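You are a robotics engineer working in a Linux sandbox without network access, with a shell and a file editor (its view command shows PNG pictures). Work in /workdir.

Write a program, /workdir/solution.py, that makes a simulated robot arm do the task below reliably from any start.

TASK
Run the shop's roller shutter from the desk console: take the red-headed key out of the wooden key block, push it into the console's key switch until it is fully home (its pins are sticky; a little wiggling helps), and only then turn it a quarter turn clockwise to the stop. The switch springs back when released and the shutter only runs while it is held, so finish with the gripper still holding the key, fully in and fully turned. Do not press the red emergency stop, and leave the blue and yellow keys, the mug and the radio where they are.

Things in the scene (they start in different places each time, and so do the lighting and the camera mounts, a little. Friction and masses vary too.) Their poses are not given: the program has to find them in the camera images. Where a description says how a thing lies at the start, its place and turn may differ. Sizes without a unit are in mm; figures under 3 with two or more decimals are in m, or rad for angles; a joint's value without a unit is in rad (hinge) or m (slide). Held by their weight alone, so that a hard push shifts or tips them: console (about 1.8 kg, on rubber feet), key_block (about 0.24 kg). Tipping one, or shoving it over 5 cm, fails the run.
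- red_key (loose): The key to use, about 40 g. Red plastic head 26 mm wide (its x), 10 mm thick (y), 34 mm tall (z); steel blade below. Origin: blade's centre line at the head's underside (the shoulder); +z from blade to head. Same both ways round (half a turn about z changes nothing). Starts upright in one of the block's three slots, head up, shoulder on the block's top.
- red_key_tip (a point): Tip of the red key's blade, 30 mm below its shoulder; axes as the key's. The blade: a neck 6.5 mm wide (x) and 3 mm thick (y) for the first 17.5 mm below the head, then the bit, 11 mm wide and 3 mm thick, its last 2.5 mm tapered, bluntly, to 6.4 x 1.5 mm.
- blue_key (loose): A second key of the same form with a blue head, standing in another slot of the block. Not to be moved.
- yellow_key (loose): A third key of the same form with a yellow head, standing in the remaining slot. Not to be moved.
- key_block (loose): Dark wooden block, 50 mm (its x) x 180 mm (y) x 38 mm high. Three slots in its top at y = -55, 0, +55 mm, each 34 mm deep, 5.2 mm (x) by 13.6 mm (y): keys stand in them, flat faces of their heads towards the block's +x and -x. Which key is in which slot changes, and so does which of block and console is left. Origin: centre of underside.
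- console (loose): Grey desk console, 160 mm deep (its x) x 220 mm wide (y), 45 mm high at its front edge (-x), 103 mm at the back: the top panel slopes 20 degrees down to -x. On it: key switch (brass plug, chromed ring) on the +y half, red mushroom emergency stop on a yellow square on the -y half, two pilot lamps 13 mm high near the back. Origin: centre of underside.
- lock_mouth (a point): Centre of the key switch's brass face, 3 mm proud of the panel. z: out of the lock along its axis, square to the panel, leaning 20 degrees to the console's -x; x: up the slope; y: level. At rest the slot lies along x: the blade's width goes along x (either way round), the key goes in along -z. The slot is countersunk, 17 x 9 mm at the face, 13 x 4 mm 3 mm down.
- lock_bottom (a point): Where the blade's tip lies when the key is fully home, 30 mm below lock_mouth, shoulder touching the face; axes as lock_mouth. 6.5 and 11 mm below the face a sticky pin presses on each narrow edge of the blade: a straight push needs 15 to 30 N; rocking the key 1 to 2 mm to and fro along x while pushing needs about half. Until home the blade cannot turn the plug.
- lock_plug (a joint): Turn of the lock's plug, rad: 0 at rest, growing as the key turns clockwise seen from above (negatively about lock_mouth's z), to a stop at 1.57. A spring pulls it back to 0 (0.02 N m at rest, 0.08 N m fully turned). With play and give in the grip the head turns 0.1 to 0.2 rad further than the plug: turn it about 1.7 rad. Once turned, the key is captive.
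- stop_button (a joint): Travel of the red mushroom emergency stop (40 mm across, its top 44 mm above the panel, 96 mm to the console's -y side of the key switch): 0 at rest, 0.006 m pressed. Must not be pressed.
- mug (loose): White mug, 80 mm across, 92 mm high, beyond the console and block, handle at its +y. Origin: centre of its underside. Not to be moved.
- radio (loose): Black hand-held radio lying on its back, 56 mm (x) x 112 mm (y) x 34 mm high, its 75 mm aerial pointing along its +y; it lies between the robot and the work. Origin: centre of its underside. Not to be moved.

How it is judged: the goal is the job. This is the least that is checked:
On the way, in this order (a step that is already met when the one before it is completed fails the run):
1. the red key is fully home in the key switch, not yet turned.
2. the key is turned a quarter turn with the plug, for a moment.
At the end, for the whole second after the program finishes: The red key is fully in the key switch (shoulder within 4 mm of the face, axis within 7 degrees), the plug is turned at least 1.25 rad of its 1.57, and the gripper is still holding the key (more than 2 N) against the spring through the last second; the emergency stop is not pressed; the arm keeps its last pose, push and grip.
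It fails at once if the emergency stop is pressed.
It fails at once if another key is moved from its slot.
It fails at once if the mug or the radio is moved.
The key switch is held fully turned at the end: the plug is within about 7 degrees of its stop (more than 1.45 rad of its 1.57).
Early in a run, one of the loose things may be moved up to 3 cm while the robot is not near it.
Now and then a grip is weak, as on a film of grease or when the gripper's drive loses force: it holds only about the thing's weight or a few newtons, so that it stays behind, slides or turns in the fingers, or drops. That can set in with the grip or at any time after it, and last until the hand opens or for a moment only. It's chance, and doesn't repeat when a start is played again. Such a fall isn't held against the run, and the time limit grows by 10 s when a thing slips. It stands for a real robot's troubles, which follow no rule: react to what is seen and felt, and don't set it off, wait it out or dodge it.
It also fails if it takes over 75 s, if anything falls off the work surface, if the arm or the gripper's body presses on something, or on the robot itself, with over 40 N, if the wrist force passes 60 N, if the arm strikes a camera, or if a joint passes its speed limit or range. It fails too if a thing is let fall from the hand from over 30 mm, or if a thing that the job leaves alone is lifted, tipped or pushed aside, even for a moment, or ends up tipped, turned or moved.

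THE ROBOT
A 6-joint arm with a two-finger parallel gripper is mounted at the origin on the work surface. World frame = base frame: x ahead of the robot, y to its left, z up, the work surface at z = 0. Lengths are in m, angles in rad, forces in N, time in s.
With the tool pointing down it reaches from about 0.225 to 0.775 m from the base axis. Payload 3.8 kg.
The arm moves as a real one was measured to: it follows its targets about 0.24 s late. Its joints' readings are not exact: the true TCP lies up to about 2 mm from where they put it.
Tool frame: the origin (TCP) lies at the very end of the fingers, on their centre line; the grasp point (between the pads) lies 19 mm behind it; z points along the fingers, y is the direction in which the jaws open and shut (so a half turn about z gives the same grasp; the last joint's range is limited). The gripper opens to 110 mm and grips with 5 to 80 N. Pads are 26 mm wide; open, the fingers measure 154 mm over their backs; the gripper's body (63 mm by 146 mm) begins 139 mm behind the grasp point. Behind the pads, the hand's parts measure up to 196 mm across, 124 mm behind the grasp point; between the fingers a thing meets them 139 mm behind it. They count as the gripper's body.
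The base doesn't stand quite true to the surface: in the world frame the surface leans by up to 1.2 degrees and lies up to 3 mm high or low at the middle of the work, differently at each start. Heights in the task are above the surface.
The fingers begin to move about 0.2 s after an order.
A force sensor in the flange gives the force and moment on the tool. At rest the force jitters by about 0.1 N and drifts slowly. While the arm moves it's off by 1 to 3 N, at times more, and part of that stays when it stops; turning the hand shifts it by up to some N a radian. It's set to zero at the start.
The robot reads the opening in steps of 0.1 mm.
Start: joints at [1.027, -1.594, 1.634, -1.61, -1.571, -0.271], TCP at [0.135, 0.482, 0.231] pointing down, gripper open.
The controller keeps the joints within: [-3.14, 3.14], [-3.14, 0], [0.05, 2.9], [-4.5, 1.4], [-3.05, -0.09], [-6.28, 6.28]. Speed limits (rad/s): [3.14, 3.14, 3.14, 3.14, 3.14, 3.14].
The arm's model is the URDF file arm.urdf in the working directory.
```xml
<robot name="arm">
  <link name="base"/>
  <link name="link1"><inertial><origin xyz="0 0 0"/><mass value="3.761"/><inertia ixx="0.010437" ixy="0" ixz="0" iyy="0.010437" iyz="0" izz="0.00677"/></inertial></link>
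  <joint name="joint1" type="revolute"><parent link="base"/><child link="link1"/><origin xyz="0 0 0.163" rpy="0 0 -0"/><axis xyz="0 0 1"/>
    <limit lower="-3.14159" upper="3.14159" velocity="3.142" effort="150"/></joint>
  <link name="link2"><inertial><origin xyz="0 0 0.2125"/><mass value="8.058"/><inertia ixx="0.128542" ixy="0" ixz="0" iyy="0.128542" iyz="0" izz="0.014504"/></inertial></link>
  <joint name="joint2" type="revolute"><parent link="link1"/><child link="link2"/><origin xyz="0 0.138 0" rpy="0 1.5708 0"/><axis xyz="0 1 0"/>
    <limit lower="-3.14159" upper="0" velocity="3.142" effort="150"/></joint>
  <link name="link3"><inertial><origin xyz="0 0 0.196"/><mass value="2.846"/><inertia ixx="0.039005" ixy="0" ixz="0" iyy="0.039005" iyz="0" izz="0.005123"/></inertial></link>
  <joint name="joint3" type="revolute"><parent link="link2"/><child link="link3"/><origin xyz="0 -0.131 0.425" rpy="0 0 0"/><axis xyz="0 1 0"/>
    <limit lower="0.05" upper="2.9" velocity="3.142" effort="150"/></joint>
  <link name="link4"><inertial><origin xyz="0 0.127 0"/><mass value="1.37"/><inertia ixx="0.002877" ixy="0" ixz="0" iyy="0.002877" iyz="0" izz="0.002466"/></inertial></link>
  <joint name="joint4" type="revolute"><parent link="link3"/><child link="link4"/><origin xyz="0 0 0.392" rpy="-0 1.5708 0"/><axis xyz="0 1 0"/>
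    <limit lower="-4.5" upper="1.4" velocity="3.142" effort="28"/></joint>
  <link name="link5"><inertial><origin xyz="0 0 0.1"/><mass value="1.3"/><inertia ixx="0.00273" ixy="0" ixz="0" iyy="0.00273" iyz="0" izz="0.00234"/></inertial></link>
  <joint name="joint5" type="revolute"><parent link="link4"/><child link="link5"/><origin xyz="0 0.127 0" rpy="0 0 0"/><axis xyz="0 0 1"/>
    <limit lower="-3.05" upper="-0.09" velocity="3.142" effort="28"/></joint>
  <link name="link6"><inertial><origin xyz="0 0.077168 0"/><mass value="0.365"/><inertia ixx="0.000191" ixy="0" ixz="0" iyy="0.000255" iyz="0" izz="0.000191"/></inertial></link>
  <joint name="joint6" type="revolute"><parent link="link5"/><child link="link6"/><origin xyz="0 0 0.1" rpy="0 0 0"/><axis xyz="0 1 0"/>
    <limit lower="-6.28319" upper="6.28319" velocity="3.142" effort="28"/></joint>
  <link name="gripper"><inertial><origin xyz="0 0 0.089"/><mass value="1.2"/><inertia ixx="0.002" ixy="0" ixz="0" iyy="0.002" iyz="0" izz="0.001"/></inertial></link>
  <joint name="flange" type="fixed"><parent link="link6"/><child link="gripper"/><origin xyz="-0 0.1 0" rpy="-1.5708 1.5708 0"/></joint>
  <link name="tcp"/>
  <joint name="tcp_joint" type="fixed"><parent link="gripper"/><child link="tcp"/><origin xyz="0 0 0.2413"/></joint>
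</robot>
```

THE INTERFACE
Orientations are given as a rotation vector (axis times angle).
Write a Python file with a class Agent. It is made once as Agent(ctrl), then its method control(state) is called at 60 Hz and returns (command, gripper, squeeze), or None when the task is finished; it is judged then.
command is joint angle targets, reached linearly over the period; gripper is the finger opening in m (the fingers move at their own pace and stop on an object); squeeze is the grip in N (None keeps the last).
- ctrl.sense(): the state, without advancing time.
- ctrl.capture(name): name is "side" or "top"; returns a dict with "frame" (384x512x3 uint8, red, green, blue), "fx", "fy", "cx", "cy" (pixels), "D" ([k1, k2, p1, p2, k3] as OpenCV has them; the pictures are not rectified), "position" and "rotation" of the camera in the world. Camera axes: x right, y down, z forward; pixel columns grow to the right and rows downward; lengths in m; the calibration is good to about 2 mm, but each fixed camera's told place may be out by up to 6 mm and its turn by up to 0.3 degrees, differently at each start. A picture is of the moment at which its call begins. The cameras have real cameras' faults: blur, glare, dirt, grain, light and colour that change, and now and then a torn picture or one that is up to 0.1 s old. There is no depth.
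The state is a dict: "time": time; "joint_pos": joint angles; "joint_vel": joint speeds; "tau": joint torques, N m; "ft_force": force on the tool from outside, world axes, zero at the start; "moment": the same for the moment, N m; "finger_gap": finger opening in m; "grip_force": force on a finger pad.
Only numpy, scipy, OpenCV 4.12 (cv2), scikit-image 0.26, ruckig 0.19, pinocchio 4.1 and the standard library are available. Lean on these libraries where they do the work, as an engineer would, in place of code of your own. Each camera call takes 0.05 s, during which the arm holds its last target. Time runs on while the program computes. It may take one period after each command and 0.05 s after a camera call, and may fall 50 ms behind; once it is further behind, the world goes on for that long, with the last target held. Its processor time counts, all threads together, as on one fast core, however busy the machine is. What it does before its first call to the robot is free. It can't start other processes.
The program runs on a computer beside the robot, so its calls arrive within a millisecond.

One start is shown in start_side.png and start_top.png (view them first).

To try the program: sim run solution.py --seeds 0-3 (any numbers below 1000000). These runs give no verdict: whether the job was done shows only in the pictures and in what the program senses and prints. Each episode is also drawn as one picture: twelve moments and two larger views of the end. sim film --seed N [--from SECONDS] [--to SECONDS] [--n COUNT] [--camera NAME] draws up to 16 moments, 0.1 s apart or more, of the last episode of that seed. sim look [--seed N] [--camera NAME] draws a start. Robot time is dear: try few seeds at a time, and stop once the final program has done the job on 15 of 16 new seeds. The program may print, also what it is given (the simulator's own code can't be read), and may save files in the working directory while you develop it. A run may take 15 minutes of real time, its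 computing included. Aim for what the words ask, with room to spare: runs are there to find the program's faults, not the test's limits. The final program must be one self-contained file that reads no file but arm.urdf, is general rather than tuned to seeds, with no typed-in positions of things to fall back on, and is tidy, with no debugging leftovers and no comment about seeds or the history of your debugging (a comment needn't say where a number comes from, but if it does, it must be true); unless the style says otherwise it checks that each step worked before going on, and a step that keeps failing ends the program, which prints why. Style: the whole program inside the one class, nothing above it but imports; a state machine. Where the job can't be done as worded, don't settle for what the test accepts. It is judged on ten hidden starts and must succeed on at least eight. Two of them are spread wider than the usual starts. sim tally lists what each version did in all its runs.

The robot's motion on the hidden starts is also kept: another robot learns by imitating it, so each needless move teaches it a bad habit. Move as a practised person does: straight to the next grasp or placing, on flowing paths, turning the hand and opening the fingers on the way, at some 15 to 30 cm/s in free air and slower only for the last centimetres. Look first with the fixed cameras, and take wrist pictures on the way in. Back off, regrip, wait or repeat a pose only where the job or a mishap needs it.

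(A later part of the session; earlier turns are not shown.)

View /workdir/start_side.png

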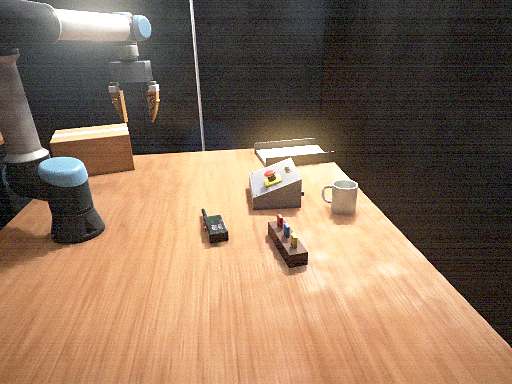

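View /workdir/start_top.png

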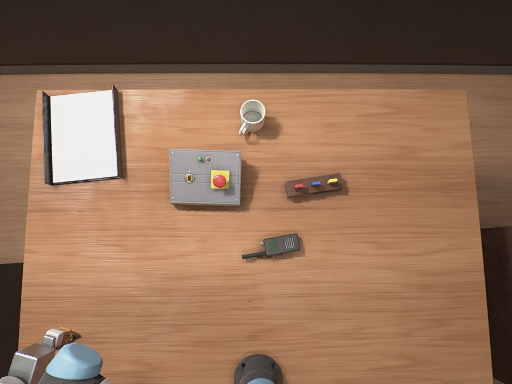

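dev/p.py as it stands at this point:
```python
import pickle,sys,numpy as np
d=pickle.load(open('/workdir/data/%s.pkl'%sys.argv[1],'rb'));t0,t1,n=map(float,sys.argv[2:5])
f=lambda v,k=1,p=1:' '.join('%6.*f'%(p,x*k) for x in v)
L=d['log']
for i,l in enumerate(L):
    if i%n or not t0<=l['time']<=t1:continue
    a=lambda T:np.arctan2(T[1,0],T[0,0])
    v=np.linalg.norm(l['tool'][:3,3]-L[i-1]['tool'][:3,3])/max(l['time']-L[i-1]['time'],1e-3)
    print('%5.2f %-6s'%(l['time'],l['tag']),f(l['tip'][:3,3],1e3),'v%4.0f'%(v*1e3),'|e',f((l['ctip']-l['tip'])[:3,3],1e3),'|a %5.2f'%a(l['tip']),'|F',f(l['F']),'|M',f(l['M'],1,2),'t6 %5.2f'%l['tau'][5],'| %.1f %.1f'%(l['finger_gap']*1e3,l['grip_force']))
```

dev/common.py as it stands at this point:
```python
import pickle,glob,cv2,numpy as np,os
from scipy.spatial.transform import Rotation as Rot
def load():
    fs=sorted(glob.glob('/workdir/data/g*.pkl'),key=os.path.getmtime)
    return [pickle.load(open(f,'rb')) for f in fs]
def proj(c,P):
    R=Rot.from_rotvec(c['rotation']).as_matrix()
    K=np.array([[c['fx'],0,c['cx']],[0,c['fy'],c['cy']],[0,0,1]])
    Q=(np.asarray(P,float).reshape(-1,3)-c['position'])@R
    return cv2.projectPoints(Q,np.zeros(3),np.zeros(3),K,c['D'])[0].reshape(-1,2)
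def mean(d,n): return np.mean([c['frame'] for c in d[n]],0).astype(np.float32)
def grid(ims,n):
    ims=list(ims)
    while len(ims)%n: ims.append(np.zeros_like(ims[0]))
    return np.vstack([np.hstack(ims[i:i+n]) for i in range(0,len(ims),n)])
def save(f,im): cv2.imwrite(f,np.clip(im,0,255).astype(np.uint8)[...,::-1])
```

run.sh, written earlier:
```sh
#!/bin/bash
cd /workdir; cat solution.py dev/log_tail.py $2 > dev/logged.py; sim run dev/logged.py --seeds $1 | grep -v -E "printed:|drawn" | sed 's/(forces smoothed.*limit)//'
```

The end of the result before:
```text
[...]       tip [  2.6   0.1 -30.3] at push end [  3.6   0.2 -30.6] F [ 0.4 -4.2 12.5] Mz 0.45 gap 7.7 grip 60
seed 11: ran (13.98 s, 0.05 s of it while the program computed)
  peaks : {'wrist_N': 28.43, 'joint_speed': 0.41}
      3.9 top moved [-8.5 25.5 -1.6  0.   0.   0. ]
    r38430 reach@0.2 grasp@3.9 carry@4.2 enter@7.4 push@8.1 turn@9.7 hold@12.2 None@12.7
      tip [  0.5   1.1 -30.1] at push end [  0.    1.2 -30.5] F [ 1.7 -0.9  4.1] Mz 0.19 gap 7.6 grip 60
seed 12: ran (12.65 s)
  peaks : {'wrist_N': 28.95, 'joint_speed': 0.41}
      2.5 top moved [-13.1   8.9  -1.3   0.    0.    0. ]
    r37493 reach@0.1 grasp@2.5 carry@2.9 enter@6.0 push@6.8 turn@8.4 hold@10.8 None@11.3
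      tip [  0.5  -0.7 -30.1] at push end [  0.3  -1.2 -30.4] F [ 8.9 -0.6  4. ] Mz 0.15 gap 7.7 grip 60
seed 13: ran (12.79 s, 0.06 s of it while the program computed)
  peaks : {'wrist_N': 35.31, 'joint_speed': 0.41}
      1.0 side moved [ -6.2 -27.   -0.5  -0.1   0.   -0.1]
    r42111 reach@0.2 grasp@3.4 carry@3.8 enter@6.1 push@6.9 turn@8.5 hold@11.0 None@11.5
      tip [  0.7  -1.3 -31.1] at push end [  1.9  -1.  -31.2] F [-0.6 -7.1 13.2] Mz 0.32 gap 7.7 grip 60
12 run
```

```bash
cd /workdir; python dev/p.py r41386 6 10 5; python dev/p.py r39573 8 13 10;cat > dev/s.py <<'E'
import pickle,glob,os,sys,numpy as np
for f in sorted(glob.glob('/workdir/data/r*.pkl'),key=os.path.getmtime)[-int(sys.argv[1]):]:
    L=pickle.load(open(f,'rb'))['log']
    P=[l for l in L if l['tag'] in('push','enter') and l['tip'][2,3]>-.026]
    if not P: continue
    k=max(P,key=lambda l:l['F'][2])
    H=[l for l in L if l['tag'] in('carry','enter','push','turn','hold')]
    print(f[-10:],'pins %.1f at %.1f'%(k['F'][2],k['tip'][2,3]*1e3),'side %.1f'%max(np.linalg.norm(l['F'][:2]) for l in P),'grip min %.1f'%min(l['grip_force'] for l in H),'gap %.1f-%.1f'%(min(l['finger_gap'] for l in H[4:])*1e3,max(l['finger_gap'] for l in H[4:])*1e3),'t6 %.2f'%np.mean([l['tau'][5] for l in L[-6:]]))
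E
python dev/s.py 14
```

View /workdir/pics/film_20_9.png

```text
 6.07 enter    -0.2    0.1    8.0 v  24 |e    0.2   -0.1   -2.6 |a  3.14 |F    0.3   -0.0    0.1 |M  -0.00  -0.00  -0.00 t6 -0.00 | 6.4 60.0
 6.15 enter    -0.1    0.0    6.2 v  21 |e    0.1   -0.0   -2.5 |a  3.14 |F   -0.1   -0.1    0.5 |M   0.01  -0.01  -0.01 t6  0.01 | 6.4 60.0
 6.23 enter    -0.1    0.0    4.5 v  20 |e    0.1   -0.0   -2.5 |a  3.14 |F    0.2   -0.2    0.3 |M   0.01   0.00  -0.00 t6 -0.01 | 6.4 60.0
 6.32 enter    -0.1    0.0    2.8 v  20 |e    0.1   -0.0   -2.5 |a  3.14 |F    0.0   -0.3    0.5 |M   0.01   0.01  -0.02 t6  0.00 | 6.4 60.0
 6.40 enter    -0.1    0.0    1.2 v  20 |e    0.1   -0.0   -2.5 |a  3.14 |F   -0.5   -0.2    0.2 |M  -0.00   0.00  -0.01 t6 -0.00 | 6.4 60.0
 6.48 enter     0.0   -0.0   -0.5 v  19 |e   -0.0    0.0   -2.5 |a  3.14 |F    0.7   -0.8    1.0 |M  -0.19  -0.15   0.00 t6  0.01 | 6.4 60.0
 6.57 enter     0.1   -0.2   -2.1 v  19 |e   -0.1    0.2   -2.6 |a -3.14 |F    0.8   -0.6    1.1 |M  -0.37  -0.26  -0.01 t6  0.00 | 6.4 60.0
 6.65 enter     0.2   -0.2   -3.7 v  20 |e   -0.1    0.2   -2.6 |a -3.14 |F    0.8   -0.4    1.0 |M  -0.42  -0.31  -0.00 t6 -0.00 | 6.4 60.0
 6.73 push      0.2   -0.2   -5.3 v  20 |e   -0.2    0.2   -2.8 |a -3.14 |F    0.6   -1.4    0.9 |M  -0.44  -0.32  -0.00 t6  0.01 | 6.4 60.0
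 6.82 push      0.3   -0.2   -7.0 v  18 |e   -0.3    0.2   -2.4 |a -3.14 |F    0.7   -0.2    5.0 |M  -0.14  -0.30  -0.00 t6 -0.01 | 6.4 60.0
 6.90 push      0.3   -0.2   -8.5 v  18 |e   -0.3    0.2   -2.3 |a -3.14 |F    0.9   -1.0    1.7 |M  -0.32  -0.34  -0.02 t6 -0.01 | 6.4 60.0
 6.98 push      0.2   -0.2  -10.0 v  16 |e   -0.2    0.2   -2.2 |a -3.14 |F    1.0   -1.1    2.2 |M  -0.39  -0.40  -0.01 t6  0.01 | 6.4 60.0
 7.07 push      0.3   -0.3  -11.2 v  16 |e   -0.3    0.2   -2.2 |a -3.14 |F    0.9   -0.9    1.9 |M  -0.33  -0.36  -0.01 t6  0.01 | 6.4 60.0
 7.15 push      0.3   -0.3  -12.6 v  16 |e   -0.2    0.2   -2.2 |a -3.14 |F    0.8   -1.3    1.3 |M  -0.33  -0.37  -0.02 t6 -0.00 | 6.4 60.0
 7.23 push      0.3   -0.3  -13.9 v  16 |e   -0.2    0.2   -2.2 |a -3.14 |F    0.9   -1.3    1.6 |M  -0.32  -0.37  -0.01 t6 -0.00 | 6.4 60.0
 7.32 push      0.3   -0.3  -15.3 v  16 |e   -0.3    0.2   -2.2 |a -3.14 |F    1.1   -1.1    1.2 |M  -0.37  -0.47  -0.01 t6  0.01 | 6.4 60.0
 7.40 push      0.3   -0.4  -16.6 v  16 |e   -0.3    0.2   -2.2 |a -3.14 |F    1.5   -1.9    1.4 |M  -0.53  -0.53  -0.02 t6 -0.00 | 6.4 60.0
 7.48 push      0.3   -0.5  -17.9 v  16 |e   -0.3    0.2   -2.2 |a -3.14 |F    1.1   -1.8    1.2 |M  -0.55  -0.55  -0.01 t6 -0.00 | 6.4 60.0
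 7.57 push      0.3   -0.5  -19.3 v  17 |e   -0.3    0.2   -2.2 |a -3.14 |F    1.1   -1.3    1.1 |M  -0.52  -0.51  -0.01 t6 -0.01 | 6.4 60.0
 7.65 push      0.2   -0.5  -20.7 v  17 |e   -0.1    0.2   -2.1 |a -3.14 |F    0.4   -1.4    0.8 |M  -0.48  -0.27  -0.01 t6 -0.00 | 6.4 60.0
 7.73 push      0.2   -0.5  -22.0 v  16 |e   -0.1    0.2   -2.1 |a  3.14 |F    0.9   -1.4    1.1 |M  -0.45  -0.26  -0.01 t6 -0.01 | 6.4 60.0
 7.82 push      0.2   -0.6  -23.4 v  17 |e   -0.1    0.2   -2.1 |a  3.14 |F   -0.0   -0.9    0.6 |M  -0.43  -0.08  -0.00 t6  0.00 | 6.4 60.0
 7.90 push      0.1   -0.6  -24.7 v  16 |e    0.0    0.2   -2.1 |a  3.14 |F   -0.3   -1.2    0.5 |M  -0.45  -0.00  -0.02 t6 -0.01 | 6.4 60.0
 7.98 push      0.1   -0.6  -26.1 v  16 |e    0.0    0.1   -2.1 |a  3.14 |F   -0.1   -1.4    0.6 |M  -0.43   0.00  -0.00 t6 -0.01 | 6.4 60.0
 8.07 push      0.5   -0.8  -27.0 v  12 |e   -0.6    0.3   -2.0 |a -3.14 |F   -4.8    0.8   21.8 |M   0.38   1.68  -0.01 t6 -0.00 | 6.4 60.0
 8.15 push      1.1   -1.1  -27.5 v   6 |e   -1.7    0.7   -1.5 |a -3.14 |F   -9.2    2.8   38.4 |M   0.98   2.96  -0.01 t6 -0.01 | 6.5 60.0
 8.23 push      1.1   -1.2  -27.6 v   3 |e   -2.4    1.0   -0.9 |a -3.14 |F   -8.9    3.2   41.5 |M   1.14   2.84  -0.01 t6 -0.04 | 6.5 60.0
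 8.32 push      0.7   -1.1  -27.4 v   7 |e   -2.5    1.0   -1.0 |a -3.14 |F   -3.9    1.0   31.6 |M   0.37   1.13  -0.02 t6 -0.01 | 6.5 60.0
 8.40 push      0.4   -1.1  -27.1 v   3 |e   -2.2    0.9   -1.5 |a -3.14 |F    0.2   -0.1   24.0 |M  -0.08  -0.21  -0.02 t6  0.01 | 6.4 60.0
 8.48 push      0.3   -1.1  -27.2 v   2 |e   -2.1    0.9   -1.9 |a -3.14 |F    0.9   -0.4   25.0 |M  -0.07  -0.49  -0.02 t6 -0.00 | 6.4 60.0
 8.57 push      0.4   -1.0  -27.4 v   3 |e   -2.2    0.9   -1.9 |a -3.14 |F   -0.6    0.5   30.6 |M   0.28  -0.05  -0.02 t6 -0.01 | 6.4 60.0
 8.65 push      0.5   -1.0  -27.5 v   1 |e   -2.4    1.0   -1.7 |a -3.14 |F   -2.0    2.0   34.9 |M   0.57   0.36  -0.01 t6 -0.00 | 6.5 60.0
 8.73 push      0.5   -1.0  -27.5 v   1 |e   -2.5    1.0   -1.5 |a -3.14 |F   -1.8    1.9   34.9 |M   0.56   0.39  -0.01 t6 -0.02 | 6.5 60.0
 8.82 push      0.5   -1.0  -27.4 v   1 |e   -2.4    1.0   -1.5 |a -3.14 |F   -1.0    0.9   32.3 |M   0.32   0.08  -0.01 t6 -0.02 | 6.4 60.0
 8.90 push      0.4   -1.0  -27.4 v   1 |e   -2.4    1.0   -1.6 |a -3.14 |F    0.1    0.7   30.3 |M   0.14  -0.17  -0.01 t6  0.00 | 6.4 60.0
 8.98 push      0.4   -1.0  -27.4 v   1 |e   -2.4    1.0   -1.7 |a -3.14 |F    0.0    0.4   30.3 |M   0.13  -0.17  -0.01 t6 -0.01 | 6.4 60.0
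 9.07 push      0.4   -1.0  -27.4 v   1 |e   -2.4    1.0   -1.7 |a -3.14 |F   -0.3    0.5   31.5 |M   0.23  -0.06  -0.02 t6 -0.00 | 6.4 60.0
 9.15 push      0.4   -1.0  -27.4 v   0 |e   -2.4    1.0   -1.7 |a -3.14 |F   -0.7    0.7   32.6 |M   0.28   0.03  -0.01 t6 -0.01 | 6.4 60.0
 9.23 push      0.4   -1.0  -27.4 v   0 |e   -2.4    1.0   -1.6 |a -3.14 |F   -0.8    0.7   32.8 |M   0.27   0.04  -0.01 t6 -0.01 | 6.5 60.0
 9.32 push      0.4   -1.0  -27.4 v   0 |e   -2.4    1.0   -1.6 |a -3.14 |F   -0.5    0.8   32.4 |M   0.25  -0.00  -0.01 t6 -0.00 | 6.4 60.0
 9.40 push      0.4   -1.0  -27.4 v   0 |e   -2.4    1.0   -1.6 |a -3.14 |F   -0.3    0.5   31.9 |M   0.21  -0.04  -0.01 t6 -0.00 | 6.4 60.0
 9.48 push      0.4   -1.0  -27.4 v   0 |e   -2.4    1.0   -1.7 |a -3.14 |F   -0.2    0.6   31.6 |M   0.18  -0.07  -0.02 t6 -0.01 | 6.4 60.0
 9.57 push      0.4   -1.0  -27.4 v   0 |e   -2.4    1.0   -1.7 |a -3.14 |F   -0.1    0.6   31.7 |M   0.20  -0.05  -0.01 t6 -0.02 | 6.4 60.0
 9.65 push      0.4   -1.0  -27.4 v   0 |e   -2.4    1.0   -1.7 |a -3.14 |F   -0.3    0.6   31.7 |M   0.22  -0.02  -0.01 t6 -0.01 | 6.4 60.0
 9.73 push      0.4   -1.0  -27.4 v   0 |e   -2.4    1.0   -1.7 |a -3.14 |F   -0.5    0.8   32.2 |M   0.22  -0.01  -0.01 t6 -0.01 | 6.4 60.0
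 9.82 push      0.4   -1.0  -27.4 v   0 |e   -2.4    1.0   -1.6 |a -3.14 |F   -0.4    0.6   32.2 |M   0.22  -0.02  -0.02 t6 -0.01 | 6.4 60.0
 9.90 push      0.4   -1.0  -27.4 v   0 |e   -2.4    1.0   -1.6 |a -3.14 |F   -0.4    0.6   32.2 |M   0.21  -0.03  -0.02 t6 -0.01 | 6.4 60.0
 9.98 push      0.4   -1.0  -27.4 v   0 |e   -2.4    1.0   -1.7 |a -3.14 |F   -0.5    1.0   31.8 |M   0.20  -0.03  -0.01 t6  0.00 | 6.4 60.0
 8.03 enter    -0.0   -0.0    0.8 v  19 |e    0.0    0.0   -2.5 |a -3.14 |F    0.1   -0.5    0.2 |M   0.01  -0.01  -0.01 t6  0.01 | 7.7 60.0
 8.19 enter     0.5    0.1   -2.2 v  18 |e   -0.5   -0.1   -2.7 |a  3.14 |F    2.8    0.5    2.5 |M   0.04  -1.10  -0.01 t6 -0.00 | 7.7 60.0
 8.36 push      1.6    0.1   -4.8 v  17 |e   -0.9   -0.1   -3.2 |a  3.14 |F    5.3    0.1    6.6 |M   0.01  -1.94  -0.02 t6  0.00 | 7.7 60.0
 8.53 push      2.3   -0.0   -7.9 v  18 |e   -0.7    0.0   -2.7 |a  3.14 |F    6.5   -0.5    1.2 |M  -0.02  -2.31   0.01 t6 -0.00 | 7.7 60.0
 8.69 push      2.9   -0.0  -10.7 v  16 |e   -0.6    0.0   -2.6 |a  3.14 |F    3.6   -0.8    6.0 |M  -0.27  -1.25   0.00 t6  0.00 | 7.7 60.0
 8.86 push      3.0   -0.1  -13.7 v  17 |e   -0.4    0.1   -2.3 |a  3.14 |F    2.7   -0.8    1.2 |M  -0.15  -1.12   0.00 t6 -0.00 | 7.7 60.0
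 9.03 push      3.1   -0.0  -16.4 v  17 |e   -0.3    0.0   -2.3 |a  3.14 |F    2.3   -0.1    1.3 |M  -0.03  -0.72  -0.01 t6  0.00 | 7.7 60.0
 9.19 push      3.2   -0.0  -19.1 v  16 |e   -0.2    0.0   -2.2 |a  3.14 |F    1.8   -0.2    0.5 |M  -0.02  -0.63  -0.01 t6 -0.01 | 7.7 60.0
 9.36 push      3.3    0.0  -21.8 v  16 |e   -0.2   -0.0   -2.2 |a  3.14 |F    1.6   -0.2    0.3 |M   0.09  -0.51  -0.01 t6 -0.01 | 7.7 60.0
 9.53 push      3.2    0.0  -24.6 v  16 |e   -0.1   -0.0   -2.1 |a  3.14 |F    0.6    0.2    0.0 |M   0.12  -0.20   0.00 t6  0.01 | 7.7 60.0
 9.69 push      3.1    0.0  -27.3 v  17 |e    0.0   -0.1   -2.0 |a -3.14 |F    0.0    0.3    0.3 |M   0.14  -0.02   0.00 t6 -0.01 | 7.7 60.0
 9.86 push      3.1    0.0  -30.0 v  16 |e    0.0   -0.1   -2.0 |a -3.14 |F   -0.1    0.4    0.7 |M   0.16  -0.01   0.00 t6 -0.01 | 7.7 60.0
10.03 turn      4.4    0.4  -30.9 v   2 |e   -1.8   -0.6   -0.6 |a -3.14 |F   -6.3   -2.4   32.8 |M  -0.75   2.22   0.03 t6  0.01 | 7.7 60.0
10.19 turn      3.5    0.2  -30.2 v  11 |e   -1.2   -0.4   -0.3 |a  3.14 |F    1.5    0.3    6.9 |M   0.13  -0.43   0.00 t6 -0.01 | 7.7 60.0
10.36 turn      3.0    0.0  -30.2 v   1 |e   -0.6   -0.2   -0.6 |a  3.14 |F    1.0    0.9    5.5 |M   0.23  -0.32  -0.01 t6 -0.00 | 7.7 60.0
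10.53 turn      3.0    0.0  -30.3 v   0 |e   -0.7   -0.2   -0.6 |a  3.14 |F   -0.3    0.1    9.2 |M   0.00   0.12   0.00 t6  0.05 | 7.7 60.0
10.69 turn      3.1    0.0  -30.3 v   0 |e   -0.7   -0.2   -0.6 |a  3.12 |F   -0.4   -0.5    8.8 |M  -0.03   0.05   0.03 t6  0.91 | 7.7 60.0
10.86 turn      3.1    0.1  -30.3 v   1 |e   -0.7   -0.3   -0.6 |a  2.98 |F   -0.0    0.1    7.8 |M   0.18  -0.01   0.04 t6  0.60 | 7.7 60.0
11.03 turn      3.1    0.0  -30.3 v   0 |e   -0.7   -0.2   -0.6 |a  2.78 |F   -0.0    0.4    7.9 |M   0.02   0.12   0.08 t6  0.07 | 7.7 60.0
11.19 turn      3.0    0.0  -30.3 v   1 |e   -0.7   -0.2   -0.6 |a  2.56 |F    1.6   -0.9    9.6 |M  -0.11   0.29   0.11 t6  0.03 | 7.7 60.0
11.36 turn      3.0   -0.0  -30.3 v   0 |e   -0.6   -0.2   -0.6 |a  2.34 |F    1.6   -2.0   11.0 |M  -0.21   0.45   0.14 t6  0.04 | 7.7 60.0
11.53 turn      2.9   -0.1  -30.3 v   0 |e   -0.6   -0.1   -0.6 |a  2.13 |F    1.4   -2.0   10.5 |M  -0.30   0.64   0.17 t6  0.05 | 7.7 60.0
11.69 turn      2.9   -0.1  -30.3 v   1 |e   -0.5   -0.1   -0.5 |a  1.91 |F    0.7   -3.2   11.3 |M  -0.34   0.82   0.22 t6  0.05 | 7.7 60.0
11.86 turn      2.8   -0.1  -30.3 v   0 |e   -0.5   -0.1   -0.5 |a  1.69 |F    0.9   -3.6   12.4 |M  -0.32   0.99   0.25 t6 -0.23 | 7.7 60.0
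12.03 turn      2.8   -0.1  -30.3 v   0 |e   -0.4   -0.1   -0.5 |a  1.51 |F    1.2   -4.3   11.7 |M  -0.31   1.14   0.28 t6 -0.34 | 7.7 60.0
12.19 turn      2.7   -0.0  -30.3 v   0 |e   -0.4   -0.2   -0.5 |a  1.39 |F    1.1   -4.7   12.5 |M  -0.18   1.24   0.33 t6 -0.29 | 7.7 60.0
12.36 turn      2.6    0.1  -30.3 v   1 |e   -0.3   -0.3   -0.5 |a  1.31 |F    0.7   -4.4   12.2 |M  -0.03   1.38   0.46 t6 -0.18 | 7.7 60.0
12.53 hold      2.6    0.1  -30.3 v   0 |e   -0.3   -0.3   -0.5 |a  1.29 |F   -0.0   -4.7   13.1 |M  -0.05   1.40   0.48 t6  0.17 | 7.7 60.0
12.69 hold      2.6    0.1  -30.3 v   0 |e   -0.3   -0.3   -0.5 |a  1.29 |F    0.4   -4.0   12.5 |M   0.06   1.37   0.46 t6  0.24 | 7.7 60.0
12.86 hold      2.6    0.1  -30.3 v   0 |e   -0.3   -0.3   -0.5 |a  1.29 |F    0.2   -4.2   12.6 |M   0.09   1.40   0.47 t6  0.25 | 7.7 60.0
r38368.pkl pins 6.1 at -10.8 side 4.7 grip min 60.0 gap 7.7-7.7 t6 0.24
r40268.pkl pins 4.6 at -11.6 side 4.4 grip min 60.0 gap 7.7-7.7 t6 0.27
r38467.pkl pins 5.1 at -10.9 side 4.9 grip min 60.0 gap 7.6-7.6 t6 0.25
r37615.pkl pins 4.1 at -10.5 side 3.7 grip min 60.0 gap 7.7-7.7 t6 0.24
r38691.pkl pins 2.8 at -11.7 side 2.9 grip min 60.0 gap 7.6-7.6 t6 0.26
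r41384.pkl pins 6.2 at -10.9 side 5.7 grip min 60.0 gap 7.7-7.7 t6 0.26
r35605.pkl pins 6.6 at -6.8 side 6.2 grip min 60.0 gap 7.7-7.7 t6 0.28
r39552.pkl pins 4.9 at -9.8 side 2.5 grip min 60.0 gap 7.7-7.7 t6 0.26
r39126.pkl pins 4.2 at -11.1 side 3.6 grip min 60.0 gap 7.7-7.7 t6 0.27
r41386.pkl pins 5.8 at -7.3 side 2.7 grip min 2.7 gap 6.4-9.8 t6 -0.00
r39573.pkl pins 7.4 at -4.5 side 7.1 grip min 60.0 gap 7.7-7.7 t6 0.25
r38430.pkl pins 3.3 at -11.8 side 3.0 grip min 60.0 gap 7.6-7.6 t6 0.25
r37493.pkl pins 5.9 at -10.9 side 2.4 grip min 60.0 gap 7.7-7.7 t6 0.27
r42111.pkl pins 5.9 at -11.8 side 5.4 grip min 60.0 gap 7.7-7.7 t6 0.27
```

```text
The path /workdir/pics/film_20_9.png does not exist. Please provide a valid path.
```

```bash
cd /workdir; python dev/p.py r41386 3.5 6 4; ls -t pics | head -3; sim film --seed 9 --from 3.7 --to 7 --n 12
```

```text
 3.63 grasp   162.2   29.0 -130.5 v   1 |e    0.1   -0.0    0.0 |a -1.91 |F    0.2    0.1    0.1 |M  -0.01  -0.03   0.02 t6 -0.01 | 36.0 0.0
 3.70 grasp   162.2   29.0 -130.5 v   0 |e    0.0   -0.0    0.0 |a -1.91 |F    0.1    0.3   -0.1 |M  -0.00  -0.03   0.01 t6  0.01 | 34.4 0.0
 3.77 grasp   162.2   29.0 -130.5 v   0 |e    0.0    0.0    0.0 |a -1.91 |F    0.2    0.2    0.1 |M  -0.00  -0.02   0.01 t6  0.00 | 16.1 0.0
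 3.83 carry   162.3   29.0 -130.5 v   3 |e   -0.0    0.0    0.1 |a -1.91 |F    0.1    0.1   -0.5 |M  -0.00   0.03  -0.00 t6  0.01 | 7.7 60.0
 3.90 carry   162.2   29.0 -130.5 v   1 |e    0.3   -0.0    0.8 |a -1.91 |F    0.1    0.3   -0.9 |M  -0.01  -0.02  -0.00 t6 -0.01 | 7.7 60.0
 3.97 carry   162.2   29.0 -130.3 v   6 |e    1.3   -0.0    3.5 |a -1.91 |F    0.0    0.1   -1.2 |M  -0.01  -0.02   0.01 t6 -0.01 | 7.7 60.0
 4.03 carry   162.6   29.1 -129.1 v  29 |e    3.0   -0.0    8.0 |a -1.91 |F   -0.2    0.7   -1.4 |M   0.00  -0.02   0.02 t6 -0.00 | 7.7 60.0
 4.10 carry   163.7   29.1 -125.7 v  68 |e    4.9   -0.0   13.3 |a -1.91 |F    0.0   -0.2   -2.7 |M  -0.09  -0.25   0.04 t6 -0.01 | 7.7 60.0
 4.17 carry   165.8   29.1 -119.7 v 112 |e    6.8   -0.0   18.9 |a -1.91 |F    0.4    0.2   -1.5 |M  -0.10  -0.29   0.05 t6 -0.01 | 7.7 60.0
 4.28 carry   171.9   29.0 -102.1 v 178 |e   10.1    0.0   28.3 |a -1.91 |F   -0.4    0.3   -2.0 |M  -0.06  -0.14   0.01 t6 -0.00 | 7.7 60.0
 4.35 carry   176.8   29.0  -88.2 v 225 |e   10.1   -0.1   32.3 |a -1.91 |F   -0.1    1.0   -0.9 |M  -0.02  -0.08   0.02 t6  0.04 | 7.7 60.0
 4.42 carry   181.9   29.0  -72.6 v 261 |e    7.1   -0.3   35.1 |a -1.92 |F    0.4    1.6   -1.9 |M   0.03  -0.14   0.00 t6  0.60 | 7.7 60.0
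 4.48 carry   186.3   28.9  -54.9 v 279 |e    0.9   -0.9   35.7 |a -1.94 |F    2.0    1.8   -1.5 |M   0.03  -0.25  -0.01 t6  0.71 | 7.7 60.0
 4.55 carry   187.9   28.5  -36.5 v 279 |e   -6.7   -1.5   34.4 |a -1.97 |F    1.8    0.4    0.2 |M   0.02  -0.26  -0.01 t6  0.66 | 7.7 60.0
 4.62 carry   185.7   27.8  -18.4 v 279 |e  -14.2   -2.2   31.2 |a -2.03 |F    1.6    0.4   -0.4 |M  -0.00  -0.22  -0.01 t6  0.58 | 7.3 44.8
 4.68 carry   179.6   26.6   -1.5 v 280 |e  -20.5   -2.7   26.8 |a -2.11 |F    1.3   -0.2    0.2 |M  -0.04  -0.12  -0.00 t6  0.47 | 9.7 4.5
 4.80 carry   160.8   23.8   23.2 v 277 |e  -26.8   -3.3   19.0 |a -2.27 |F   -0.6   -3.1    0.8 |M  -0.18   0.34   0.04 t6 -0.17 | 6.4 60.0
 4.87 carry   147.8   22.0   34.0 v 275 |e  -29.3   -3.8   15.7 |a -2.37 |F    0.1   -1.2    0.2 |M  -0.12   0.17   0.01 t6  0.26 | 6.4 60.0
 4.93 carry   133.1   19.9   43.0 v 282 |e  -30.6   -4.1   13.1 |a -2.48 |F   -0.8   -0.8    1.3 |M  -0.16   0.32   0.01 t6  0.05 | 6.4 60.0
 5.00 carry   117.4   17.6   50.6 v 282 |e  -31.3   -4.3   11.2 |a -2.59 |F   -1.2   -3.3    0.4 |M  -0.16   0.45   0.01 t6 -0.11 | 6.4 60.0
 5.07 carry   101.2   15.2   57.1 v 282 |e  -31.8   -4.5    9.6 |a -2.70 |F   -1.9   -2.7    0.0 |M  -0.14   0.56  -0.01 t6 -0.27 | 6.4 60.0
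 5.13 carry    84.7   12.7   62.8 v 283 |e  -31.5   -4.6    7.4 |a -2.80 |F   -3.2   -2.1    2.4 |M  -0.13   0.67  -0.02 t6 -0.49 | 6.4 60.0
 5.25 carry    55.6    8.3   70.0 v 260 |e  -28.6   -4.3    1.6 |a -2.96 |F   -4.3   -3.8    1.2 |M  -0.10   0.98  -0.05 t6 -0.78 | 6.4 60.0
 5.32 carry    40.4    6.0   71.8 v 235 |e  -26.4   -4.0   -3.7 |a -3.03 |F   -3.8   -3.5   -0.3 |M  -0.03   0.91  -0.07 t6 -0.83 | 6.4 60.0
 5.38 carry    26.2    3.9   71.0 v 216 |e  -21.6   -3.2  -10.7 |a -3.07 |F   -4.2   -2.8    1.8 |M  -0.03   0.99  -0.09 t6 -0.54 | 6.4 60.0
 5.45 carry    14.2    2.0   66.6 v 190 |e  -13.6   -1.9  -16.7 |a -3.11 |F   -4.8   -2.2    1.4 |M  -0.04   1.12  -0.09 t6 -0.20 | 6.4 60.0
 5.52 carry     6.0    0.8   58.6 v 169 |e   -6.0   -0.8  -18.6 |a -3.13 |F   -6.9   -1.7    3.0 |M  -0.02   1.18  -0.09 t6 -0.07 | 6.4 60.0
 5.58 carry     1.9    0.2   49.0 v 152 |e   -1.9   -0.2  -17.6 |a -3.14 |F   -5.1   -3.1    1.3 |M  -0.03   1.07  -0.09 t6 -0.11 | 6.4 60.0
 5.65 carry     0.5    0.0   39.6 v 137 |e   -0.5   -0.0  -15.5 |a -3.14 |F   -5.0   -2.9    0.9 |M  -0.01   0.93  -0.09 t6 -0.06 | 6.4 60.0
 5.72 carry    -0.0   -0.0   31.2 v 120 |e    0.0    0.0  -13.0 |a  3.14 |F   -4.5   -4.2    0.3 |M  -0.00   0.90  -0.10 t6 -0.05 | 6.4 60.0
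 5.78 carry    -0.2    0.0   24.0 v 101 |e    0.2   -0.0  -10.4 |a  3.14 |F   -4.1   -3.0    0.8 |M  -0.01   0.88  -0.09 t6 -0.04 | 6.4 60.0
 5.85 carry    -0.2    0.0   18.1 v  80 |e    0.2   -0.0   -7.8 |a  3.14 |F   -4.6   -2.2   -0.0 |M  -0.02   0.86  -0.10 t6 -0.03 | 6.4 60.0
 5.92 carry    -0.2    0.1   13.6 v  60 |e    0.2   -0.1   -5.3 |a  3.14 |F   -4.5   -2.3    0.4 |M   0.00   0.86  -0.09 t6 -0.04 | 6.4 60.0
 5.98 enter    -0.2    0.0   10.4 v  42 |e    0.2   -0.0   -3.4 |a  3.14 |F    0.1    0.4    0.1 |M  -0.01  -0.02   0.00 t6 -0.04 | 6.4 60.0
film_30_13.png
film_30_12.png
film_30_11.png
picture: /workdir/pics/part_0_9.png
```

View /workdir/pics/part_0_9.png

```bash
cd /workdir; cat > dev/x1.py <<'E'


Logged = Agent
class Agent(Logged):
    "looks at the key in hand, then lets go with the key at the first pin"
    def enter(s):
        yield from s.move_by(s.mouth().rotation[:,2]*.035)
        yield from s.wait(.3)
        s.picture('top'); s.picture('side')
        yield from s.move_by(s.mouth().rotation[:,2]*-.035)
        yield from s.wait(.3)
        m=s.mouth(); s.tare()
        while s.press(m,10,.008)[0]<.005: yield
        yield from s.wait(.5)
        s.picture('top'); s.picture('side')
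        s.opening=.014
        yield from s.wait(.7)
        s.picture('top'); s.picture('side')
        s.opening=0
        yield from s.wait(.6)
        return 'push'
E
dev/run.sh 2-5 dev/x1.py
cat > dev/z4.py <<'E'
from common import *
import sys
ims=[]
for f in sorted(glob.glob('/workdir/data/r*.pkl'),key=os.path.getmtime)[-int(sys.argv[1]):]:
    d=pickle.load(open(f,'rb'))
    for s in d['shots'][-6:]:
        l=min(d['log'],key=lambda l:abs(l['time']-s['time']));P=np.linalg.inv(s['pose'])@l['tool'][:,3]
        u=s['K']@P[:3]/P[2]
        ims.append(cv2.resize(cv2.getRectSubPix(s['frame'],(48,48),tuple(u[:2])),None,fx=7,fy=7,interpolation=cv2.INTER_CUBIC))
save('/tmp/a.png',grid(ims,6))
E
python dev/z4.py 4
```

View /tmp/a.png

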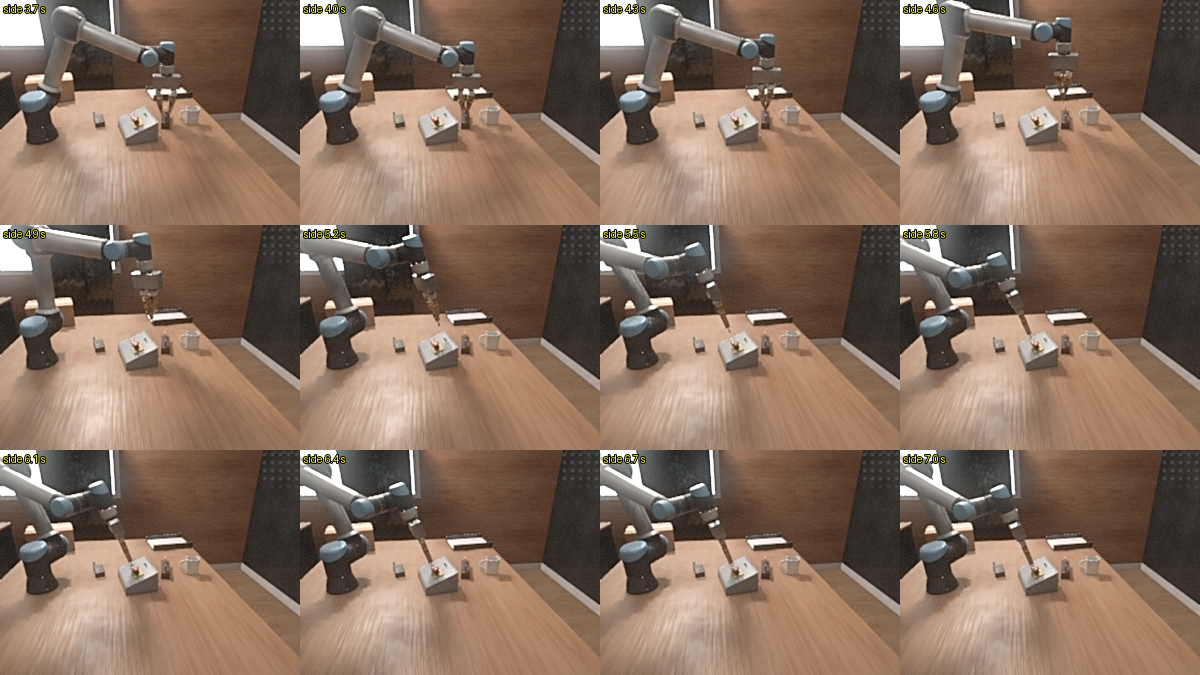

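```text
seed 2: ran (22.38 s, 0.05 s of it while the program computed)
  peaks : {'wrist_N': 31.65, 'joint_speed': 0.63}
      1.5 top moved [14.8 10.3 -0.6  0.  -0.1 -0.5]
     21.1 s, push: giving up: stuck
    r37615 reach@0.2 grasp@4.0 carry@4.3 enter@7.0 push@13.1 None@21.1
      tip [  1.7   0.3 -26.6] at push end [  1.6   0.3 -26.6] F [-0.8 -0.7 32.1] Mz 0.03 gap 7.4 grip 60
seed 3: ran (21.0 s, 0.05 s of it while the program computed)
  peaks : {'wrist_N': 31.73, 'joint_speed': 0.29}
      1.9 side moved [21.2 -7.7  0.6 -0.1 -0.  -0.1]
     19.7 s, push: giving up: stuck
    r38467 reach@0.2 grasp@2.9 carry@3.2 enter@5.4 push@11.7 None@19.7
      tip [  2.7  -2.2 -27. ] at push end [  2.7  -2.2 -27. ] F [-0.5  0.8 32.1] Mz -0.02 gap 7.3 grip 60
seed 4: ran (20.5 s, 0.05 s of it while the program computed)
  peaks : {'wrist_N': 28.49, 'joint_speed': 0.41}
      2.9 side moved [17.5 -9.  13.2  0.   0.  -0.9]
    r41384 reach@0.2 grasp@4.2 carry@4.6 enter@7.7 push@14.1 turn@16.2 hold@18.7 None@19.2
      tip [  0.7   0.5 -37.2] at push end [  1.    0.8 -38.3] F [-8.2  0.7 13.3] Mz 0.04 gap 0.4 grip 7
seed 5: ran (19.05 s, 0.05 s of it while the program computed)
  peaks : {'wrist_N': 25.02, 'joint_speed': 0.41}
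      3.9 top moved [-25.9  11.7  -1.6   0.    0.    0. ]
    r38691 reach@0.2 grasp@3.2 carry@3.5 enter@6.1 push@12.2 turn@14.8 hold@17.2 None@17.8
      tip [  0.6   0.5 -43. ] at push end [  0.5  -0.2 -44. ] F [-1.7 -6.2 13.9] Mz 0.33 gap 0.4 grip 7
4 run
```

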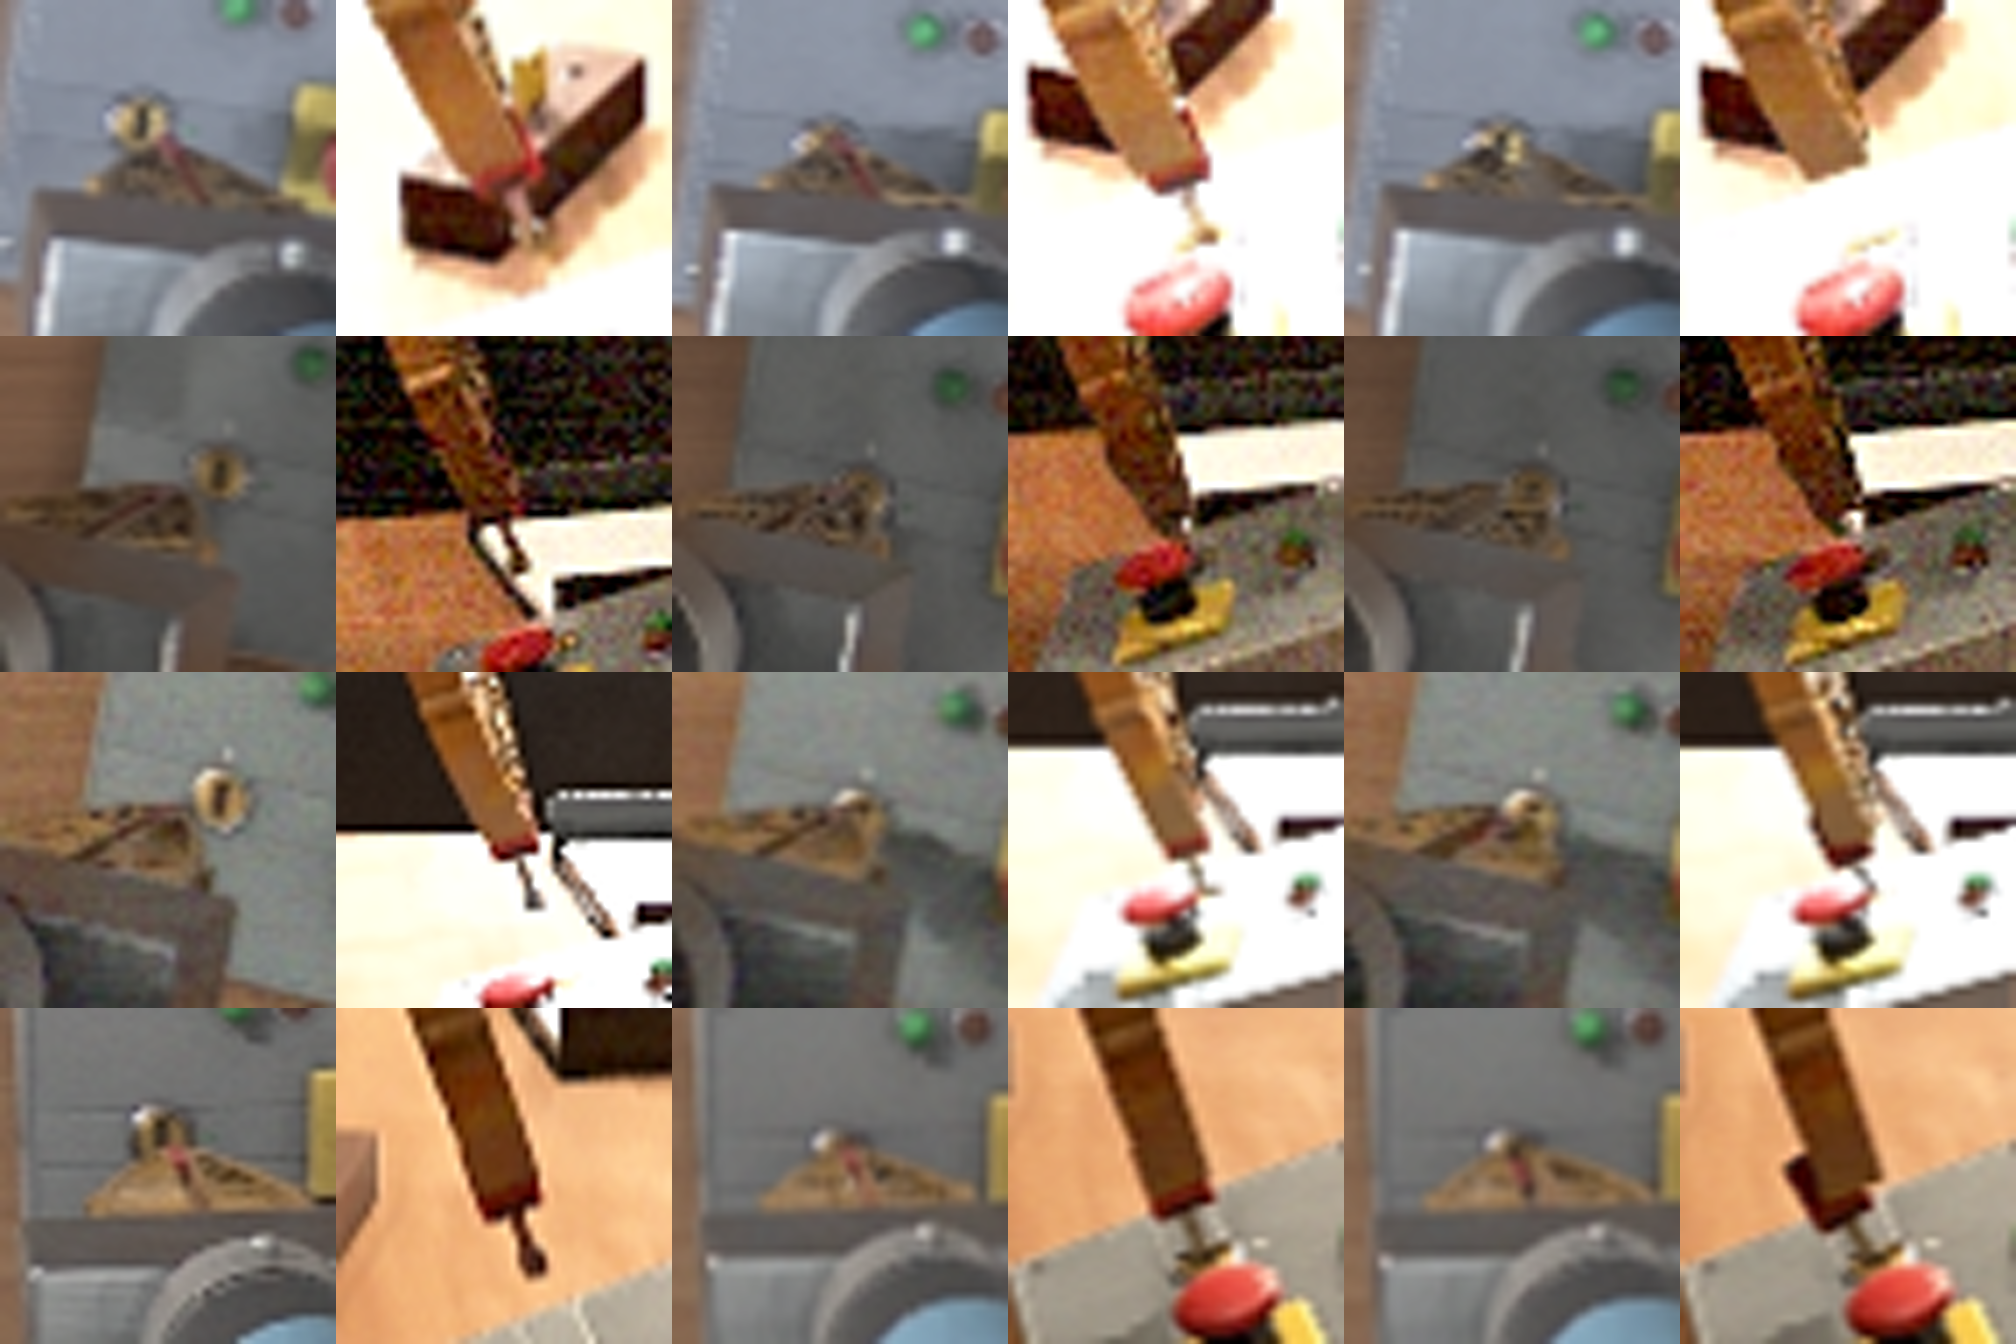

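```bash
cd /workdir; ls -t pics | head -4; python dev/s.py 4; python dev/p.py r41384 10.5 15 12; python - <<'E'
import cv2,glob,os,numpy as np
fs=sorted(glob.glob('pics/film*'),key=os.path.getmtime)[-4:]
cv2.imwrite('/tmp/a.png',np.vstack([cv2.imread(f)[675:] for f in sorted(fs)[2:]]))
E
```

View /tmp/a.png

```text
film_34_5.png
film_34_4.png
film_34_3.png
film_34_2.png
r38691.pkl pins 1.1 at -12.8 side 4.0 grip min 0.0 gap 0.4-14.0 t6 0.06
r41384.pkl pins 3.8 at -4.2 side 7.6 grip min 0.0 gap 0.4-14.0 t6 0.06
r37615.pkl pins 20.1 at -25.9 side 5.0 grip min 0.0 gap 7.4-14.0 t6 0.02
r38467.pkl pins 17.9 at -25.9 side 3.4 grip min 0.0 gap 7.3-14.0 t6 -0.02
10.55 enter    -0.1   -0.0    3.7 v   6 |e    0.1    0.0   -0.7 |a -0.00 |F   -0.4   -0.1    0.1 |M   0.00   0.01   0.00 t6 -0.00 | 7.7 60.0
10.75 enter    -0.1   -0.0    2.5 v   6 |e    0.1    0.0   -0.7 |a -0.00 |F   -0.2   -0.0   -0.4 |M  -0.00   0.01  -0.00 t6  0.00 | 7.7 60.0
10.95 enter    -0.1   -0.0    1.2 v   6 |e    0.1    0.0   -0.7 |a -0.00 |F   -0.2    0.4   -0.1 |M   0.01   0.02  -0.00 t6  0.01 | 7.7 60.0
11.15 enter    -0.1   -0.0    0.0 v   6 |e    0.1    0.0   -0.7 |a -0.00 |F   -0.3    0.2    0.0 |M   0.01   0.01   0.00 t6  0.00 | 7.7 60.0
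11.35 enter    -0.1   -0.0   -1.2 v   6 |e    0.1    0.0   -0.7 |a -0.00 |F   -0.5   -0.0   -0.3 |M  -0.01   0.01  -0.00 t6 -0.00 | 7.7 60.0
11.55 enter     0.1    0.1   -2.3 v   5 |e   -0.1   -0.1   -0.8 |a -0.00 |F    0.1    1.0    1.1 |M   0.26  -0.18   0.00 t6  0.00 | 7.7 60.0
11.75 enter     0.4    0.4   -3.1 v   4 |e   -0.4   -0.3   -1.0 |a -0.00 |F    0.9    2.0    3.0 |M   0.66  -0.39  -0.00 t6  0.00 | 7.7 60.0
11.95 enter     0.6    0.7   -3.8 v   4 |e   -0.5   -0.3   -1.0 |a -0.00 |F    1.7    2.2    3.4 |M   0.81  -0.73  -0.01 t6 -0.01 | 7.7 60.0
12.15 enter     0.9    0.9   -4.6 v   5 |e   -0.5   -0.3   -1.1 |a -0.00 |F    2.6    2.3    2.1 |M   0.88  -0.99  -0.00 t6 -0.01 | 7.7 60.0
12.35 enter     1.2    1.1   -5.5 v   4 |e   -0.6   -0.4   -0.7 |a -0.00 |F    2.8    2.5    1.7 |M   0.82  -1.06  -0.01 t6 -0.02 | 7.7 60.0
12.55 enter     1.2    1.1   -5.7 v   1 |e   -0.7   -0.4   -0.4 |a -0.00 |F    3.0    2.5    1.0 |M   0.83  -1.13  -0.02 t6 -0.00 | 7.7 60.0
12.75 enter     1.2    1.1   -5.7 v   0 |e   -0.7   -0.4   -0.4 |a -0.00 |F    2.9    2.5    1.1 |M   0.83  -1.12  -0.02 t6 -0.01 | 7.7 60.0
13.05 enter     1.2    1.1   -5.7 v   0 |e   -0.7   -0.4   -0.4 |a -0.00 |F    2.8    2.6    1.2 |M   0.83  -1.11  -0.01 t6 -0.01 | 7.7 60.0
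13.25 enter     0.5    0.7   -6.2 v   0 |e    0.0   -0.0   -0.0 |a -0.00 |F    0.1    0.5    0.4 |M   0.00  -0.04  -0.01 t6 -0.00 | 13.9 0.0
13.45 enter     0.5    0.7   -6.2 v   0 |e    0.0   -0.0   -0.0 |a -0.00 |F    0.1    0.5    0.3 |M   0.01  -0.05   0.00 t6  0.01 | 14.0 0.0
13.75 enter     0.5    0.7   -6.2 v   1 |e   -0.0    0.0    0.0 |a -0.00 |F    0.1    0.2    0.2 |M  -0.00  -0.03  -0.00 t6  0.01 | 14.0 0.0
13.95 enter     0.5    0.7   -6.2 v   0 |e   -0.0    0.0   -0.0 |a -0.00 |F   -0.0    0.6    0.6 |M   0.01  -0.03   0.00 t6  0.01 | 0.4 0.0
14.15 push      0.6    0.8   -6.4 v   7 |e   -0.1   -0.0   -1.7 |a -0.00 |F    0.2    0.5    0.8 |M   0.01  -0.05   0.01 t6 -0.00 | 0.4 0.0
14.35 push      0.5    0.7   -9.2 v  16 |e   -0.0   -0.0   -2.1 |a -0.00 |F   -0.3    0.0    0.0 |M  -0.00  -0.03  -0.01 t6 -0.01 | 0.4 0.0
14.55 push      0.5    0.7  -12.4 v  16 |e    0.0   -0.0   -2.0 |a -0.00 |F    0.3    0.2    0.7 |M  -0.00  -0.05  -0.01 t6 -0.01 | 0.4 0.0
14.75 push      0.5    0.7  -15.6 v  16 |e   -0.0   -0.0   -2.0 |a -0.00 |F    0.0    0.1    0.1 |M   0.00  -0.04  -0.00 t6  0.01 | 0.4 0.0
14.95 push      0.5    0.7  -18.8 v  16 |e    0.0   -0.0   -2.0 |a -0.00 |F   -0.1   -0.0    0.2 |M   0.00  -0.04   0.00 t6  0.00 | 0.4 0.0
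```

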